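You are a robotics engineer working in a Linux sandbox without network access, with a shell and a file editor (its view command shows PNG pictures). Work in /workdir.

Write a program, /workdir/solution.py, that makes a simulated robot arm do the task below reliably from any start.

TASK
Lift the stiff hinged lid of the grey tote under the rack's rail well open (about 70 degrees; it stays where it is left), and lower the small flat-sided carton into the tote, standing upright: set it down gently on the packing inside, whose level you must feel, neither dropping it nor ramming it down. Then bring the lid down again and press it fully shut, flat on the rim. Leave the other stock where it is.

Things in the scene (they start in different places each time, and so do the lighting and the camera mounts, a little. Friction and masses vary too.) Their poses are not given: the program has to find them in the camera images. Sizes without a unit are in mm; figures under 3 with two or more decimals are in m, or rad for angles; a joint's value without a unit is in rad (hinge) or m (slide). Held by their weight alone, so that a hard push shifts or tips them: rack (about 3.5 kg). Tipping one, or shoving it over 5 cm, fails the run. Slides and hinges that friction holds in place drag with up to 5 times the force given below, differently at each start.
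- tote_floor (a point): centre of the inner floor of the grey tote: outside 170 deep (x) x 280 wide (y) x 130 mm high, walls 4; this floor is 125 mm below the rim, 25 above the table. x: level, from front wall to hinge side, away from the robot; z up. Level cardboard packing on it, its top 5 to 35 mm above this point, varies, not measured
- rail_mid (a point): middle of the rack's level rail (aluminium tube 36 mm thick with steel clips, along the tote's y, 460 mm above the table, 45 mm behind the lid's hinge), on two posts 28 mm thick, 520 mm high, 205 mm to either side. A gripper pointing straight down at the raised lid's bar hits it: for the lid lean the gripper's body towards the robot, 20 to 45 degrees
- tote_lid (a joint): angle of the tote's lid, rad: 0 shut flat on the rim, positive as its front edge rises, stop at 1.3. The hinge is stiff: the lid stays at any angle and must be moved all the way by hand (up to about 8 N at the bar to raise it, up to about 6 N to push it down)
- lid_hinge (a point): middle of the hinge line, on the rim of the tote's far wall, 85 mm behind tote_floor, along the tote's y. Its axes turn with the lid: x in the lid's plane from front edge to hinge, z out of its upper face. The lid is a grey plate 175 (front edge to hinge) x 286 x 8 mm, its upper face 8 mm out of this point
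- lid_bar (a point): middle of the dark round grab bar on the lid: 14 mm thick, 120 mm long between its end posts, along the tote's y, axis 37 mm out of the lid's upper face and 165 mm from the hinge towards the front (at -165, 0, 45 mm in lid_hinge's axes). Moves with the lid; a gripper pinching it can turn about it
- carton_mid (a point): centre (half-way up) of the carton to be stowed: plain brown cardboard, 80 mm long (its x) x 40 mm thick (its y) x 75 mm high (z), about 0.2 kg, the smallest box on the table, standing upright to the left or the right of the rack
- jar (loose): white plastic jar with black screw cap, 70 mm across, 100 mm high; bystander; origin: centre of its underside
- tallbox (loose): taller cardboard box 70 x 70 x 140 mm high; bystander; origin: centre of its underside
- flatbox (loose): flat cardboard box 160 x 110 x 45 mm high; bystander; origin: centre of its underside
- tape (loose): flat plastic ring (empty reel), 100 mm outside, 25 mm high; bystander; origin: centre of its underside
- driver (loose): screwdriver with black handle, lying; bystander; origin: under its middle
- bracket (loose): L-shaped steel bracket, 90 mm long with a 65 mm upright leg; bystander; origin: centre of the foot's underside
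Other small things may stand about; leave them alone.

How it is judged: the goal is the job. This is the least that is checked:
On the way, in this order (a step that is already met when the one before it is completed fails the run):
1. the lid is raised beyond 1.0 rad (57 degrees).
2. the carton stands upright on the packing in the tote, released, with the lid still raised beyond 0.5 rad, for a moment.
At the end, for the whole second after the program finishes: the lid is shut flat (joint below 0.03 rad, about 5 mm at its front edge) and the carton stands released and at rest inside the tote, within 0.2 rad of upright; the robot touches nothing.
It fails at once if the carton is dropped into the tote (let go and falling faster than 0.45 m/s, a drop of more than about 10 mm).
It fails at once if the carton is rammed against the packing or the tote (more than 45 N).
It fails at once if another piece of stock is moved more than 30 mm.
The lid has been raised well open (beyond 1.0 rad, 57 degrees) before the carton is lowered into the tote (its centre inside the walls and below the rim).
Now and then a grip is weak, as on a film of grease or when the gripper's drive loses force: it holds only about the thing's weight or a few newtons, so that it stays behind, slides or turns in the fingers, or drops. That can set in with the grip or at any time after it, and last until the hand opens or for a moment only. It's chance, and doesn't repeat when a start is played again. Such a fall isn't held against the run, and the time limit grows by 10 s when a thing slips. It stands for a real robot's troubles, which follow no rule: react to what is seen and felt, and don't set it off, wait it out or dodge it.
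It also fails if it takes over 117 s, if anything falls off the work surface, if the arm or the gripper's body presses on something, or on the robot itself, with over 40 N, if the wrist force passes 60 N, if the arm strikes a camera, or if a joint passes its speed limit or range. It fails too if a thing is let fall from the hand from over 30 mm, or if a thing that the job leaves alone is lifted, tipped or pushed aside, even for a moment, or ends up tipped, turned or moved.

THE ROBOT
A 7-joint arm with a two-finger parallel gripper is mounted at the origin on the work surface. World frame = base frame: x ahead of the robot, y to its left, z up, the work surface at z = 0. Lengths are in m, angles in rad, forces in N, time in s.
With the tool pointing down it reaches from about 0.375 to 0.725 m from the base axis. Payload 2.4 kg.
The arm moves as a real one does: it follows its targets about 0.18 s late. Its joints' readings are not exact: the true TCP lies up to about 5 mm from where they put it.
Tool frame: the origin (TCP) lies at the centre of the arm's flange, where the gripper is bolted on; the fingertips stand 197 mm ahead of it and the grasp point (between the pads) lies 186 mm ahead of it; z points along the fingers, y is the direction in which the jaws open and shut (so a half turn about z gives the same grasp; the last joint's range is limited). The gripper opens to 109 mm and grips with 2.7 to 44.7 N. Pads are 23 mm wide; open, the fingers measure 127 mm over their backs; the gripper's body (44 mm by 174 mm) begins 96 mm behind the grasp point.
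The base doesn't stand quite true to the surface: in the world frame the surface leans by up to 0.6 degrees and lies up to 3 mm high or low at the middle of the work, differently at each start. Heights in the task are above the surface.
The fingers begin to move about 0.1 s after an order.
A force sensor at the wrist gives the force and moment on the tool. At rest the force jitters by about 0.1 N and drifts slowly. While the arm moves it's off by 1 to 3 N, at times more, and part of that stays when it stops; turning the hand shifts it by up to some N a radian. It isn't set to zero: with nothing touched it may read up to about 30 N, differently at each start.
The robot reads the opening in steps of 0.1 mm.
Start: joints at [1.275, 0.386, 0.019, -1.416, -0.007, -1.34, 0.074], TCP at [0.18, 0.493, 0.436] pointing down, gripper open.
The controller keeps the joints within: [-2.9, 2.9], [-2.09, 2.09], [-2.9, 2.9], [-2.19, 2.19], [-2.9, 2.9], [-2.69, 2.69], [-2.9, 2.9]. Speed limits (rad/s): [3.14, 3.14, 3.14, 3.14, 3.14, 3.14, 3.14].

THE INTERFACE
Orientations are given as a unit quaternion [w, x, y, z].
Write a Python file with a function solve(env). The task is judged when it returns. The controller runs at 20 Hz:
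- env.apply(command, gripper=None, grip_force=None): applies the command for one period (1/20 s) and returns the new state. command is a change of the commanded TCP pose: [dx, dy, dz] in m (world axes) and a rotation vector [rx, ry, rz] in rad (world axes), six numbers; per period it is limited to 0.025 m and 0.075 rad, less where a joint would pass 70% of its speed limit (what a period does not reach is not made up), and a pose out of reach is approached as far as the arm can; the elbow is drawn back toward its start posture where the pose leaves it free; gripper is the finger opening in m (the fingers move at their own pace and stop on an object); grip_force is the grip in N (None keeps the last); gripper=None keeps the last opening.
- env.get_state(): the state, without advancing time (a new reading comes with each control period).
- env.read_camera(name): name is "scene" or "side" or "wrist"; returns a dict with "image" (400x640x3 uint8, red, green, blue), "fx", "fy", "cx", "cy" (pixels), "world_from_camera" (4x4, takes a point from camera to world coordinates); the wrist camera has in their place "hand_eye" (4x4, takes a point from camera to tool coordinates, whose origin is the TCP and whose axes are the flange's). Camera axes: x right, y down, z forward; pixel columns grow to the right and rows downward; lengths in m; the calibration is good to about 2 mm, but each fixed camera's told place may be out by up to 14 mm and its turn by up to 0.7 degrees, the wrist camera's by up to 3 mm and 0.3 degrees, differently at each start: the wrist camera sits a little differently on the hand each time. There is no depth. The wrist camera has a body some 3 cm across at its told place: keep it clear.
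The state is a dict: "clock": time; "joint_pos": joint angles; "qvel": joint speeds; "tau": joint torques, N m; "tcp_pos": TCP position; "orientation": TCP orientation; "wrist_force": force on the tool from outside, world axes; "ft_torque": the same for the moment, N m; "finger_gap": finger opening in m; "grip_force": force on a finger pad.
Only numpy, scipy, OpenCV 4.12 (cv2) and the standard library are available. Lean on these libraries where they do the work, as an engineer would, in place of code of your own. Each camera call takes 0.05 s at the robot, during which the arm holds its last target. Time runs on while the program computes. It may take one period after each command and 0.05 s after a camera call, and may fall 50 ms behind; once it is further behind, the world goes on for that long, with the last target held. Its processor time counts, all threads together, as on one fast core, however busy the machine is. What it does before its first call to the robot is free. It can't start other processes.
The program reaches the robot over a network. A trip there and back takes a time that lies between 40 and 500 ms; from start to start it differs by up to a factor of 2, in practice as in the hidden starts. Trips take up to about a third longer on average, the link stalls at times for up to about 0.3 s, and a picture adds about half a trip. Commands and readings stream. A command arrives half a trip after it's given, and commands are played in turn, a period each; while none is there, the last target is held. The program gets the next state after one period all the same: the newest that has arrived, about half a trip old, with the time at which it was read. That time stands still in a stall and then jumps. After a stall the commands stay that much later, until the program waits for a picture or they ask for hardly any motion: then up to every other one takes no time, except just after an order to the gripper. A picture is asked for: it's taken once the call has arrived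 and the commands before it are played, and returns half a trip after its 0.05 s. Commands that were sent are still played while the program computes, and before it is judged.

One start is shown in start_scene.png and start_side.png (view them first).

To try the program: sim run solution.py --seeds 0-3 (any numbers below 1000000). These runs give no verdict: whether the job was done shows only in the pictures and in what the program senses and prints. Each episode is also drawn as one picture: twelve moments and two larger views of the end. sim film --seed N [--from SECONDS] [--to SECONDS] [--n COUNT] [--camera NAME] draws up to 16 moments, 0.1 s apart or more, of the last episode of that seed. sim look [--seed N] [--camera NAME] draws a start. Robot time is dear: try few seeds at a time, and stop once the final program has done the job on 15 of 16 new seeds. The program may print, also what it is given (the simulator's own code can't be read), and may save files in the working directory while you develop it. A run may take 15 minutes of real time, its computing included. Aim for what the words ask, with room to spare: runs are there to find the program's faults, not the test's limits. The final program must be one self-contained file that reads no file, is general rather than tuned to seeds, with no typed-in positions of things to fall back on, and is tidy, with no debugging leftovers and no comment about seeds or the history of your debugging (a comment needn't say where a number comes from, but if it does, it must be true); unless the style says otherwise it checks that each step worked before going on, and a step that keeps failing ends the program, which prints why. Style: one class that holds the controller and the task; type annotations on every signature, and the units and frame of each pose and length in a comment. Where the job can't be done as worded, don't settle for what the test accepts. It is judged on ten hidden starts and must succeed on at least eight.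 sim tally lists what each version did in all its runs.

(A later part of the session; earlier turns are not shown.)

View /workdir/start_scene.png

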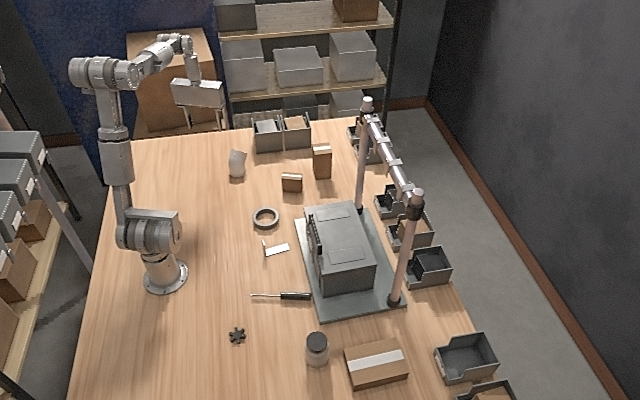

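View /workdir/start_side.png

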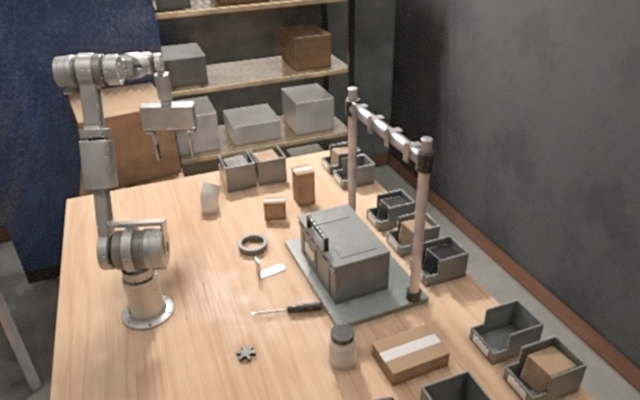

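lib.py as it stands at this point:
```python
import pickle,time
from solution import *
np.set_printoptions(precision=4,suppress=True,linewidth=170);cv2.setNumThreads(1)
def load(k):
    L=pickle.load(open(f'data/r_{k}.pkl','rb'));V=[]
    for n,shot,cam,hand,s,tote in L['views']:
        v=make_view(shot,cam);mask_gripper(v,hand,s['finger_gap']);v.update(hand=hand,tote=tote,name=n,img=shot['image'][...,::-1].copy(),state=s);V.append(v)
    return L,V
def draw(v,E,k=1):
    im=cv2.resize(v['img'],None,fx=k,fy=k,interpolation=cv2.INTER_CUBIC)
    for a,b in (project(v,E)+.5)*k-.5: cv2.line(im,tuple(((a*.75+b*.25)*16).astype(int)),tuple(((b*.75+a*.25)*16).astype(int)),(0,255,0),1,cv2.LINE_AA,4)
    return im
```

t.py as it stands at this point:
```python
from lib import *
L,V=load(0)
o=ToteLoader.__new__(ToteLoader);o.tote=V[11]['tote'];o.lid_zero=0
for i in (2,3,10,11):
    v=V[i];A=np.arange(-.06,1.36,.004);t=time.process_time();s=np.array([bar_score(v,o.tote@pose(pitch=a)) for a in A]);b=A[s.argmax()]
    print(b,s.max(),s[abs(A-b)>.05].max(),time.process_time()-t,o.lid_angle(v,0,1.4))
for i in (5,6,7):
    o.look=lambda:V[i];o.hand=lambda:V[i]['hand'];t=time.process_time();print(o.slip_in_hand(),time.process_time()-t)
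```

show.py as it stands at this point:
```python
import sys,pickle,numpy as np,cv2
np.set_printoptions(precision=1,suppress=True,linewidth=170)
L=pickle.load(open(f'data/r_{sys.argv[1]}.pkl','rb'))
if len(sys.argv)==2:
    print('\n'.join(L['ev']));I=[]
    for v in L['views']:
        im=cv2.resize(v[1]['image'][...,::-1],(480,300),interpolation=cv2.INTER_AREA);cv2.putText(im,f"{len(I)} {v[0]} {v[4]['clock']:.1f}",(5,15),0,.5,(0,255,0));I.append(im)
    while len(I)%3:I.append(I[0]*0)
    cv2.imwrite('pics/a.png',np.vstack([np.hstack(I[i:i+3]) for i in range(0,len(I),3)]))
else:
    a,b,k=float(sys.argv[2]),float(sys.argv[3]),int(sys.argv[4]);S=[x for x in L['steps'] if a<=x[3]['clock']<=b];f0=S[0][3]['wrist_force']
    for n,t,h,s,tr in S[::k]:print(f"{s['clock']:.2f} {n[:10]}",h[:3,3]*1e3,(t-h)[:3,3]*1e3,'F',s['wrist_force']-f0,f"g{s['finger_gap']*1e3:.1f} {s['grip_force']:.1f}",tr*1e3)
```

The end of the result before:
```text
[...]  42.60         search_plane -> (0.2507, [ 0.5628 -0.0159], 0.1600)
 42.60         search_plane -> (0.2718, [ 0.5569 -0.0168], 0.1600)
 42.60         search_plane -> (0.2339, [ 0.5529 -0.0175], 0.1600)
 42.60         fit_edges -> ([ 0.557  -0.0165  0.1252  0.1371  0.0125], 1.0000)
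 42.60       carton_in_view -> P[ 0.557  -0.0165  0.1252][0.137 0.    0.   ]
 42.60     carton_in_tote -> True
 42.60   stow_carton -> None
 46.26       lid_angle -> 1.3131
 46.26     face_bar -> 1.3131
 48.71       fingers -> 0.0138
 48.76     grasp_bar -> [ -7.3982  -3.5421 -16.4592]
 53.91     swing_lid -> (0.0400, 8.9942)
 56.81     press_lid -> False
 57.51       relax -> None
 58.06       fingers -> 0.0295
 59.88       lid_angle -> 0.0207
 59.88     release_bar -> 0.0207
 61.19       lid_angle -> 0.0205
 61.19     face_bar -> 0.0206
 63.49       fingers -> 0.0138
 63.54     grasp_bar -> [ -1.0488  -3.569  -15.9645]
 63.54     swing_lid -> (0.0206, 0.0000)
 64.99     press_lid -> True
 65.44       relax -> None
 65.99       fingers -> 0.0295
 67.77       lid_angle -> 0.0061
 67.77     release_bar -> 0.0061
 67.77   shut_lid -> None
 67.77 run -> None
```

```bash
cd /workdir; cat > t.py <<'E'
from lib import *
ims=[]
for k in range(4):
    L,V=load(k);m=lambda p,e:rack_edges(pose(p[:3],p[3]),e);T=V[2]['tote'];g=np.r_[T[:3,3],heading(T)];print(k,g)
    for i in (2,-1):
        for sz in (.004,.0002):
            p,s=fit_edges([V[i]],m,g,[.02,.02,sz,.05],(12,7,4,3));print('   ',i,(p-g)*1e3,round(s,2))
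    if k in(0,3): ims.append(np.hstack([draw(V[1],m(g,V[1]['eye'])),draw(V[2],m(g,V[2]['eye']))]))
L,V=load(0);v=V[3];L,W=load(3);w=W[3]
ims.append(np.hstack([draw(v,tube_edges(bar_axis(v['tote']@pose(pitch=a),.06),.007,v['eye'],8)) for v,a in ((v,.25),(w,1.23))]))
cv2.imwrite('pics/a.png',np.vstack(ims))
E
python3 t.py; python3 show.py 3 11.4 19.2 4;python3 show.py 3 48 58.2 4; python3 show.py 3 38.3 40.6 1
```

View /workdir/pics/a.png

```text
0 [ 0.6895  0.0216  0.1477 -0.0356]
    2 [ 1.9726 -1.5495  2.9155 -3.4803] 0.7
    2 [ 2.2641 -1.5023  2.4689 -4.441 ] 0.69
    -1 [ 1.8951 -1.6908  3.3415 -3.844 ] 0.71
    -1 [ 4.0396 -0.8903  0.1443 -0.1319] 0.64
1 [ 0.6838 -0.0004  0.1442  0.0388]
    2 [ 1.6509 -3.3559 -0.8856 -0.7464] 0.89
    2 [ 1.3113 -3.6804 -0.0772 -1.1955] 0.89
    -1 [ 1.1055 -3.5215 -0.5589 -0.2762] 0.88
    -1 [ 0.8688 -3.629  -0.0428 -0.4705] 0.86
2 [ 0.6623 -0.0341  0.144   0.1001]
    2 [-0.8989 -0.4554  4.3397  4.7039] 0.57
    2 [-1.8158 -0.7652  5.3369  3.5454] 0.56
    -1 [-0.5254 -0.1367  4.1467  3.2272] 0.67
    -1 [-0.172  -0.0086  3.695   2.2607] 0.69
3 [0.6596 0.0006 0.1437 0.1352]
    2 [ 2.0975 -1.1005  6.6069 -0.1332] 0.61
    2 [ 3.3335 -0.3331  4.8261  4.8678] 0.66
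    -1 [ 1.0529  3.1999  4.5202 12.2595] 0.66
    -1 [ 0.6901  3.1342  4.9333 12.0054] 0.64
11.43 grasp_bar [497.9 -23.6 193.6] [ 0.1  0.3 -0.7] F [0. 0. 0.] g30.0 0.0 [0. 0. 0.]
11.63 fingers [498.  -23.4 193.3] [-0.1 -0.2  0.2] F [-0.2 -0.3 -0.3] g30.0 0.0 [0. 0. 0.]
11.83 fingers [498.  -23.5 193. ] [-0.  -0.1  0.5] F [ 0.2 -0.6  0. ] g27.6 0.0 [0. 0. 0.]
12.03 fingers [498.1 -23.5 192.9] [-0.2 -0.   0.7] F [-0.9 -0.1  2.7] g13.8 6.0 [0. 0. 0.]
12.23 swing_lid [498.1 -23.5 192.9] [-0.1  0.2  0.2] F [-0.1 -0.2  1.6] g13.8 6.0 [0. 0. 0.]
12.43 swing_lid [498.1 -23.5 192.9] [0.8 0.3 3.3] F [ 1.4 -0.4 -0.6] g13.4 25.0 [0. 0. 0.]
12.63 swing_lid [498.1 -23.5 193. ] [2.6 0.6 8.9] F [ 4.  -0.9 -3.1] g13.4 25.0 [0. 0. 0.]
12.82 swing_lid [498.4 -23.5 194.1] [ 5.2  0.9 15.6] F [  8.1  -0.8 -10.2] g13.4 25.0 [ 0.1  0.  -0. ]
13.03 swing_lid [499.8 -23.3 199.3] [ 7.6  1.2 18.7] F [  8.7  -0.9 -11.9] g13.4 25.0 [ 0.4  0.1 -0.1]
13.23 swing_lid [502.  -23.  206.4] [ 9.7  1.5 19.8] F [  8.7  -0.8 -12.2] g13.4 25.0 [ 0.7  0.1 -0.2]
13.43 swing_lid [504.7 -22.6 213.8] [11.7  1.8 20.4] F [  6.5  -0.8 -12.1] g13.4 25.0 [ 1.1  0.1 -0.3]
13.63 swing_lid [507.7 -22.2 221.1] [13.8  2.1 20.9] F [  3.4  -1.  -11. ] g13.4 25.0 [ 1.3  0.2 -0.4]
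13.83 swing_lid [512.3 -21.6 230.6] [14.6  2.3 18.9] F [-6.  -0.8 -6.7] g13.4 25.0 [ 1.3  0.2 -0.4]
14.03 swing_lid [516.6 -21.1 238.7] [15.9  2.4 18.1] F [-9.9 -0.6 -4.7] g13.4 25.0 [ 1.3  0.2 -0.4]
14.23 swing_lid [521.1 -20.5 246.2] [17.4  2.7 17.6] F [-12.5   0.3  -2.7] g13.4 25.0 [ 1.2  0.2 -0.4]
14.43 swing_lid [526.1 -19.8 253.6] [18.7  2.8 16.9] F [-15.4   0.2  -0.2] g13.4 25.0 [ 1.   0.1 -0.3]
14.62 swing_lid [532.2 -19.1 261.1] [19.   3.1 16. ] F [-15.4   0.9   1.2] g13.4 25.0 [0.7 0.1 0. ]
14.83 swing_lid [539.6 -18.2 269.8] [18.4  3.1 13.4] F [-13.7   0.6   0.6] g13.4 25.0 [0.4 0.1 0.3]
15.03 swing_lid [546.7 -17.2 277.4] [18.6  3.  11.4] F [-11.7  -0.2  -0.6] g13.4 25.0 [0.3 0.  0.3]
15.23 swing_lid [554.  -16.2 284.1] [18.9  3.1  9.9] F [-11.3   0.2   0.3] g13.4 25.0 [0.3 0.  0.4]
15.43 swing_lid [561.6 -15.2 290.1] [19.1  3.2  8.6] F [-11.9  -0.1   1.8] g13.4 25.0 [0.2 0.  0.5]
15.62 swing_lid [569.2 -14.3 295.3] [19.7  3.4  7.7] F [-10.6  -0.1   0.7] g13.4 25.0 [0.2 0.  0.6]
15.83 swing_lid [577.8 -13.1 300.5] [19.5  3.3  6.3] F [-10.    0.1   0.5] g13.4 25.0 [0.2 0.  0.6]
16.03 swing_lid [586.2 -11.9 305.1] [19.7  3.3  5. ] F [-9.6 -0.7  0.8] g13.4 25.0 [0.2 0.  0.6]
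16.23 swing_lid [594.8 -10.7 309. ] [19.8  3.3  3.9] F [-8.7 -1.   0.8] g13.4 25.0 [0.2 0.  0.6]
16.43 swing_lid [603.1  -9.5 312.3] [20.4  3.3  3. ] F [-7.8 -0.4 -1.2] g13.4 25.0 [0.2 0.  0.6]
16.63 swing_lid [612.4  -8.2 315. ] [20.1  3.3  2.1] F [-8.7  0.  -0.5] g13.4 25.0 [0.2 0.  0.6]
16.83 swing_lid [621.   -7.  317.2] [20.   3.2  1.2] F [-8.4 -0.6 -0.1] g13.4 25.0 [0.2 0.  0.6]
17.03 swing_lid [629.9  -5.8 319.1] [17.1  2.8  0. ] F [-7.  -0.9 -2. ] g13.4 25.0 [0.2 0.  0.6]
17.23 open_lid [638.1  -4.6 320.4] [11.3  2.  -1.1] F [-7.7  0.  -1.1] g13.4 25.0 [0.2 0.  0.6]
17.43 open_lid [644.   -3.8 321.1] [ 5.5  1.1 -1.8] F [-8.  -0.5 -0.7] g13.4 25.0 [0.2 0.  0.6]
17.63 open_lid [646.3  -3.5 321.4] [ 3.2  0.8 -2.1] F [-7.8 -0.6 -0.5] g13.4 25.0 [0.2 0.  0.6]
17.83 relax [646.7  -3.4 321.4] [-0.2 -0.   0. ] F [-7.1 -0.3 -1.2] g13.4 25.0 [0.2 0.  0.6]
18.03 relax [647.   -3.4 321.4] [-0.5 -0.1  0. ] F [-7.7 -0.6 -0.4] g13.4 25.0 [0.2 0.  0.6]
18.23 fingers [647.   -3.4 321.5] [-0.5 -0.1 -0.1] F [-2.2 -0.5 -5.7] g13.4 25.0 [0.2 0.  0.6]
18.43 fingers [647.   -3.4 321.5] [-0.5 -0.1 -0.1] F [-1.2 -0.4 -5.4] g13.4 25.0 [0.2 0.  0.6]
18.63 fingers [648.5  -3.  324.2] [-2.  -0.4 -2.7] F [ 0.1 -0.2 -0.1] g26.2 0.0 [0.2 0.  0.6]
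18.83 release_ba [647.8  -2.6 323.7] [-3.2 -1.   0.5] F [ 0.1 -0.3 -0.1] g30.0 0.0 [0.2 0.  0.6]
18.97 release_ba [647.5  -3.1 323.2] [-15.6  -2.2  19.9] F [-0.1  0.2 -0.3] g30.0 0.0 [0.2 0.  0.6]
48.01 grasp_bar [660.9  -5.8 316.8] [2.5 5.  2.4] F [0. 0. 0.] g30.1 2.8 [0.2 0.  0.6]
48.21 fingers [661.1  -5.7 316.8] [-0.1 -0.  -0. ] F [-0.   0.1  0.1] g30.1 2.8 [0.2 0.  0.6]
48.41 fingers [660.9  -5.8 316.4] [ 0.1 -0.   0.3] F [ 0.3 -0.1 -2.7] g28.4 3.6 [0.2 0.  0.6]
48.61 fingers [659.8  -5.9 313. ] [1.2 0.1 3.8] F [ 1.3 -0.6 -9. ] g13.8 6.0 [0.2 0.  0.6]
48.80 swing_lid [659.8  -5.8 313. ] [3.3 5.1 6.1] F [ 1.5 -0.9 -9.4] g13.8 6.0 [ 0.  0. -0.]
49.01 swing_lid [659.8  -5.8 313. ] [0.2 4.6 5.9] F [  1.3  -2.2 -11. ] g13.4 25.0 [ 0.   0.  -0.3]
49.21 swing_lid [660.1  -5.7 313.1] [-5.9  3.7  5.2] F [  1.4  -5.  -15.3] g13.4 25.0 [ 0.   0.  -0.7]
49.40 swing_lid [660.3  -5.7 313.1] [-14.4   2.5   4.2] F [  7.6  -5.  -15.2] g13.4 25.0 [ 0.   0.  -1.1]
49.61 swing_lid [656.9  -4.3 313.1] [-20.1  -0.1   2.4] F [ 14.1  -2.7 -16.7] g13.4 25.0 [ 0.   0.  -1.8]
49.81 swing_lid [649.4  -3.9 312.9] [-21.6  -1.7   0.3] F [ 14.4  -2.1 -16.3] g13.4 25.0 [ 0.   0.  -2.4]
50.01 swing_lid [641.2  -5.2 312.3] [-22.3  -1.7  -1.9] F [ 15.4  -3.1 -15.5] g13.4 25.0 [ 0.1  0.  -3.1]
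50.21 swing_lid [633.   -6.5 311.3] [-22.8  -1.5  -4.1] F [ 15.9  -3.1 -14.1] g13.4 25.0 [ 0.2  0.  -3.8]
50.41 swing_lid [624.9  -7.7 309.9] [-23.2  -1.5  -6.4] F [ 15.9  -2.9 -12.6] g13.4 25.0 [ 0.3  0.  -4.3]
50.60 swing_lid [617.3  -8.9 308.2] [-24.   -1.4  -8.8] F [ 16.7  -2.6 -10.9] g13.4 25.0 [ 0.4  0.1 -4.8]
50.81 swing_lid [609.8 -10.1 306.2] [-24.7  -1.4 -11.2] F [16.5 -2.5 -9.5] g13.4 25.0 [ 0.5  0.1 -5.3]
51.01 swing_lid [602.7 -11.2 303.9] [-25.5  -1.3 -13.8] F [15.5 -3.  -6.6] g13.4 25.0 [ 0.7  0.1 -5.7]
51.21 swing_lid [595.5 -12.3 301.3] [-26.   -1.3 -16.2] F [14.9 -2.4 -4. ] g13.4 25.0 [ 0.8  0.1 -5.9]
51.40 swing_lid [588.7 -13.4 298.4] [-26.7  -1.2 -18.8] F [13.8 -3.3 -0.1] g13.4 25.0 [ 0.8  0.1 -6.1]
51.61 swing_lid [581.5 -14.5 295. ] [-26.7  -1.1 -21.1] F [11.3 -2.5  4.1] g13.4 25.0 [ 0.8  0.1 -6.1]
51.81 swing_lid [574.5 -15.5 290.9] [-26.6  -1.  -23. ] F [ 9.7 -1.3  7. ] g13.4 25.0 [ 0.8  0.1 -6.1]
52.01 swing_lid [567.4 -16.6 285.8] [-26.1  -0.9 -24.4] F [ 9.  -1.9  8.4] g13.4 25.0 [ 0.8  0.1 -6.1]
52.21 swing_lid [560.2 -17.6 280.1] [-25.2  -0.6 -25.4] F [ 5.4 -2.2 12. ] g13.4 25.0 [ 0.8  0.1 -6.1]
52.41 swing_lid [553.1 -18.7 273.7] [-24.   -0.4 -26.1] F [ 1.4 -2.  14.4] g13.4 25.0 [ 0.8  0.1 -6. ]
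52.60 swing_lid [545.8 -19.8 266.4] [-22.4  -0.1 -26.1] F [ 0.9 -2.9 14. ] g13.4 25.0 [ 0.6  0.1 -5.8]
52.81 swing_lid [538.3 -20.9 257.9] [-20.2   0.4 -25. ] F [-1.9 -3.5 15.6] g13.4 25.0 [ 0.4  0.  -5.6]
53.01 swing_lid [531.9 -21.9 249.8] [-18.7   0.6 -24.6] F [-1.7 -3.5 14.3] g13.4 25.0 [ 0.1  0.  -5.4]
53.20 swing_lid [526.4 -22.7 242. ] [-17.6   0.8 -25. ] F [-2.4 -3.6 13.4] g13.4 25.0 [-0.1 -0.  -5.3]
53.41 swing_lid [520.9 -23.5 233.2] [-16.    1.1 -24.5] F [-1.8 -3.4 12.2] g13.4 25.0 [-0.2 -0.  -5.2]
53.61 swing_lid [516.7 -24.1 225.7] [-14.8   1.3 -24.6] F [-1.5 -3.4 10.1] g13.4 25.0 [-0.3 -0.  -5.1]
53.81 swing_lid [512.6 -24.7 217.4] [-12.5   1.6 -21.5] F [-0.5 -4.3 10.1] g13.4 25.0 [-0.3 -0.  -5.1]
54.01 press_lid [509.2 -25.1 209.6] [ -9.8   2.  -15.8] F [-1.4 -5.5  9.7] g13.4 25.0 [-0.3 -0.  -5.1]
54.21 press_lid [507.1 -25.4 204.2] [ -8.    2.3 -11.5] F [-2.1 -5.5  9.1] g13.4 25.0 [-0.3 -0.  -5.1]
54.41 press_lid [506.3 -25.6 201.8] [ -7.5   2.3 -10.3] F [-1.6 -5.3  8.8] g13.4 25.0 [-0.3 -0.  -5.1]
54.61 press_lid [505.8 -25.6 200.4] [ -7.4   2.4 -10.1] F [-1.7 -5.   9.1] g13.4 25.0 [-0.3 -0.  -5.1]
54.80 press_lid [505.4 -25.7 199.3] [ -7.3   2.4 -10.1] F [-2.  -4.7  9. ] g13.4 25.0 [-0.3 -0.  -5.1]
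55.01 press_lid [504.9 -25.8 198. ] [-7.2  2.4 -9.9] F [-2.4 -5.1  9. ] g13.4 25.0 [-0.3 -0.  -5.1]
55.21 press_lid [504.5 -25.8 196.7] [-7.1  2.4 -9.8] F [-2.6 -5.1  9.1] g13.4 25.0 [-0.3 -0.  -5.1]
55.41 press_lid [504.2 -25.9 195.5] [-7.   2.4 -9.8] F [-2.  -4.8  8.5] g13.4 25.0 [-0.3 -0.  -5.1]
55.61 press_lid [503.8 -25.9 194.3] [-6.9  2.4 -9.7] F [-2.3 -5.   8.7] g13.4 25.0 [-0.3 -0.  -5.1]
55.81 press_lid [503.4 -26.  193. ] [-6.8  2.5 -9.6] F [-2.7 -5.   9.1] g13.4 25.0 [-0.3 -0.  -5.1]
56.01 press_lid [503.1 -26.  191.8] [-6.8  2.5 -9.5] F [-2.6 -5.1  8.7] g13.4 25.0 [-0.3 -0.  -5.1]
56.21 press_lid [502.7 -26.1 190.6] [-6.7  2.5 -9.5] F [-2.6 -4.8  8.5] g13.4 25.0 [-0.3 -0.  -5.1]
56.40 press_lid [502.4 -26.1 189.4] [-6.6  2.5 -9.5] F [-2.4 -5.3  7.9] g13.4 25.0 [-0.3 -0.  -5.1]
56.61 press_lid [502.  -26.2 188.1] [-6.5  2.5 -9.3] F [-2.8 -4.9  8.5] g13.4 25.0 [-0.3 -0.  -5.1]
56.81 press_lid [501.7 -26.2 186.8] [-6.4  2.5 -9.3] F [-2.9 -5.   8.4] g13.4 25.0 [-0.3 -0.  -5.1]
57.01 relax [501.4 -26.2 185.6] [0.3 0.  1.2] F [-2.6 -5.4  8.2] g13.4 25.0 [-0.3 -0.  -5.1]
57.21 relax [501.2 -26.2 185.5] [0.5 0.  1.4] F [ 2.7 -5.7 -5.6] g13.4 25.0 [-0.3 -0.  -5.1]
57.41 relax [501.6 -26.2 187. ] [ 0.  -0.  -0.1] F [ 0.4 -5.1 -4.4] g13.4 25.0 [-0.3 -0.  -5.1]
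57.61 fingers [501.7 -26.2 187.2] [-0.  -0.  -0.4] F [-0.1 -4.6 -4.6] g13.4 25.0 [-0.3 -0.  -5.1]
57.81 fingers [501.7 -26.2 187.2] [-0.  -0.  -0.4] F [-0.1 -4.2 -4.5] g13.4 25.0 [-0.3 -0.  -5.1]
58.01 fingers [507.4 -21.5 191. ] [-5.7 -4.7 -4.2] F [ 5.3 -0.6  0.2] g28.8 0.4 [-0.3 -0.  -5.1]
38.33 feel_down [556.5 -15.3 105.9] [ 0.1  0.  -2.8] F [0. 0. 0.] g39.9 17.9 [0.2 0.  0.6]
38.38 feel_down [556.5 -15.3 105.5] [ 0.2  0.  -2.8] F [-0. -0. -0.] g39.9 17.9 [0.2 0.  0.6]
38.42 feel_down [556.5 -15.3 105.2] [ 0.1  0.  -2.9] F [ 0.  -0.2 -0.1] g39.9 17.9 [0.2 0.  0.6]
38.47 feel_down [556.5 -15.3 104.8] [ 0.1  0.  -2.9] F [ 0.  -0.1 -0.3] g39.9 17.9 [0.2 0.  0.6]
38.52 feel_down [556.5 -15.3 104.3] [ 0.1  0.  -2.8] F [ 0.1  0.  -0.1] g39.9 17.9 [0.2 0.  0.6]
38.57 feel_down [556.5 -15.3 104. ] [ 0.2  0.  -2.9] F [ 0.   0.  -0.1] g39.9 17.9 [0.2 0.  0.6]
38.62 feel_down [556.5 -15.3 103.5] [ 0.1  0.  -2.8] F [ 0.2 -0.1 -0.3] g39.9 17.9 [0.2 0.  0.6]
38.67 feel_down [556.5 -15.3 103.1] [ 0.2  0.  -2.8] F [-0.3  0.   0. ] g39.9 17.9 [0.2 0.  0.6]
38.73 feel_down [556.5 -15.3 102.7] [ 0.1  0.  -2.8] F [-0.2  0.1 -0. ] g39.9 17.9 [0.2 0.  0.6]
38.77 feel_down [556.5 -15.3 102.3] [ 0.1  0.  -2.8] F [-0.   0.3  0. ] g39.9 17.9 [0.2 0.  0.6]
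38.83 feel_down [556.5 -15.3 101.9] [ 0.1  0.  -2.8] F [-0.1  0.2 -0.1] g39.9 17.9 [0.2 0.  0.6]
38.88 feel_down [556.5 -15.3 101.6] [ 0.1 -0.  -2.9] F [-1.3  0.3  3.5] g39.9 17.9 [0.2 0.  0.6]
38.92 feel_down [556.5 -15.3 101.6] [ 0.1  0.  -1.4] F [-2.5  0.7  5.3] g39.9 17.9 [0.2 0.  0.6]
38.98 feel_down [556.5 -15.3 101.5] [ 0.1  0.  -1.4] F [-4.5  0.8  8.7] g39.9 17.9 [0.2 0.  0.6]
39.02 feel_down [556.6 -15.3 101.5] [ 0.1  0.  -1.4] F [-5.9  1.  11.1] g39.9 17.9 [0.2 0.  0.6]
39.08 feel_down [556.6 -15.3 101.5] [ 0.   0.  -1.4] F [-7.7  1.2 14.1] g39.9 17.9 [0.2 0.  0.6]
39.12 feel_down [556.9 -15.4 101.5] [-0.3  0.  -1.3] F [-6.3  1.2 13.4] g39.9 18.0 [0.2 0.  0.6]
39.17 feel_down [557.1 -15.4 101.5] [-0.5  0.1 -1.3] F [-7.1  1.  14.6] g39.9 18.0 [0.2 0.  0.6]
39.23 feel_down [557.1 -15.4 101.5] [-0.5  0.1 -1.3] F [-6.6  1.2 13.8] g39.9 18.0 [0.2 0.  0.6]
39.27 feel_down [557.1 -15.4 101.5] [-0.5  0.1 -1.3] F [-6.1  1.1 13. ] g39.9 18.0 [0.2 0.  0.6]
39.32 feel_down [557.1 -15.4 101.5] [-0.5  0.1 -1.3] F [-5.7  1.1 12.6] g39.9 18.0 [0.2 0.  0.6]
39.38 relax [557.1 -15.4 101.5] [ 0. -0. -0.] F [-5.   0.9 11.9] g39.9 18.0 [0.2 0.  0.6]
39.42 relax [557.1 -15.4 101.5] [ 0. -0. -0.] F [-4.6  0.8 11.2] g39.9 18.0 [0.2 0.  0.6]
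39.48 relax [557.1 -15.4 101.5] [ 0. -0. -0.] F [-4.5  0.7 10.7] g39.9 18.0 [0.2 0.  0.6]
39.52 relax [557.1 -15.4 101.5] [ 0. -0. -0.] F [-4.   0.7 10.1] g39.9 18.0 [0.2 0.  0.6]
39.58 relax [557.1 -15.4 101.5] [ 0. -0. -0.] F [-4.   0.7 10.5] g39.9 18.0 [0.2 0.  0.6]
39.62 relax [557.1 -15.4 101.5] [ 0. -0. -0.] F [-3.5  0.7 10.1] g39.9 18.0 [0.2 0.  0.6]
39.67 relax [557.  -15.4 101.5] [ 0. -0. -0.] F [-2.2  0.7  8.6] g39.9 18.0 [0.2 0.  0.6]
39.73 relax [557.  -15.4 101.5] [ 0.  -0.  -0.1] F [-0.9  0.6  6.1] g39.9 18.0 [0.2 0.  0.6]
39.77 relax [557.  -15.4 101.5] [ 0.1 -0.  -0.1] F [-0.2  0.4  5.4] g39.9 18.0 [0.2 0.  0.6]
39.83 fingers [557.  -15.4 101.5] [ 0.  -0.  -0.1] F [-0.5  0.6  5.2] g39.9 18.0 [0.2 0.  0.6]
39.88 fingers [557.  -15.4 101.5] [ 0.1 -0.  -0.1] F [-0.4  0.5  5.7] g39.9 17.9 [0.2 0.  0.6]
39.92 fingers [557.  -15.4 101.5] [ 0.  -0.  -0.1] F [-0.7  0.6  6. ] g39.9 17.9 [0.2 0.  0.6]
39.98 fingers [557.  -15.4 101.5] [ 0.  -0.  -0.1] F [-0.9  0.7  6.1] g39.9 17.9 [0.2 0.  0.6]
40.02 fingers [557.  -15.4 101.5] [ 0.  -0.  -0.1] F [-1.1  0.6  6.6] g39.9 17.9 [0.2 0.  0.6]
40.08 fingers [557.  -15.4 101.5] [ 0.  0. -0.] F [-1.3  0.8  6.8] g39.9 17.9 [0.2 0.  0.6]
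40.12 fingers [556.7 -15.4 101.1] [ 0.4 -0.   0.4] F [-0.4 -0.   1.6] g41.5 0.0 [0.2 0.  0.6]
40.17 fingers [556.5 -15.5 100.7] [0.6 0.1 0.7] F [ 0.3 -0.4  1.9] g46.9 0.0 [0.2 0.  0.6]
40.23 fingers [556.4 -15.6 100.6] [0.6 0.2 0.9] F [ 0.3 -0.4  1.9] g53.5 0.0 [0.2 0.  0.6]
40.27 fingers [556.4 -15.6 100.6] [0.7 0.2 0.9] F [-0.3 -0.2  1.8] g60.6 0.0 [0.2 0.  0.6]
40.33 fingers [556.4 -15.6 100.6] [0.7 0.2 0.9] F [ 0.1 -0.1  1.9] g66.5 0.0 [0.2 0.  0.6]
40.38 fingers [556.4 -15.6 100.6] [0.7 0.1 0.9] F [0.2 0.1 2. ] g68.8 0.0 [0.2 0.  0.6]
40.38 fingers [556.4 -15.6 100.6] [0.7 0.1 0.9] F [ 0.  -0.1  1.9] g69.0 0.0 [0.2 0.  0.6]
40.48 fingers [556.3 -15.5 100.6] [0.8 0.1 0.9] F [ 0.  -0.2  1.8] g69.9 0.0 [0.2 0.  0.6]
40.52 carton_in_ [556.3 -15.5 100.6] [0.7 0.1 1.6] F [-0.3 -0.2  1.9] g70.0 0.0 [0.2 0.  0.6]
40.57 carton_in_ [556.4 -15.5 100.6] [0.3 0.  3.8] F [-0.1 -0.2  1.9] g70.0 0.0 [0.2 0.  0.6]
```

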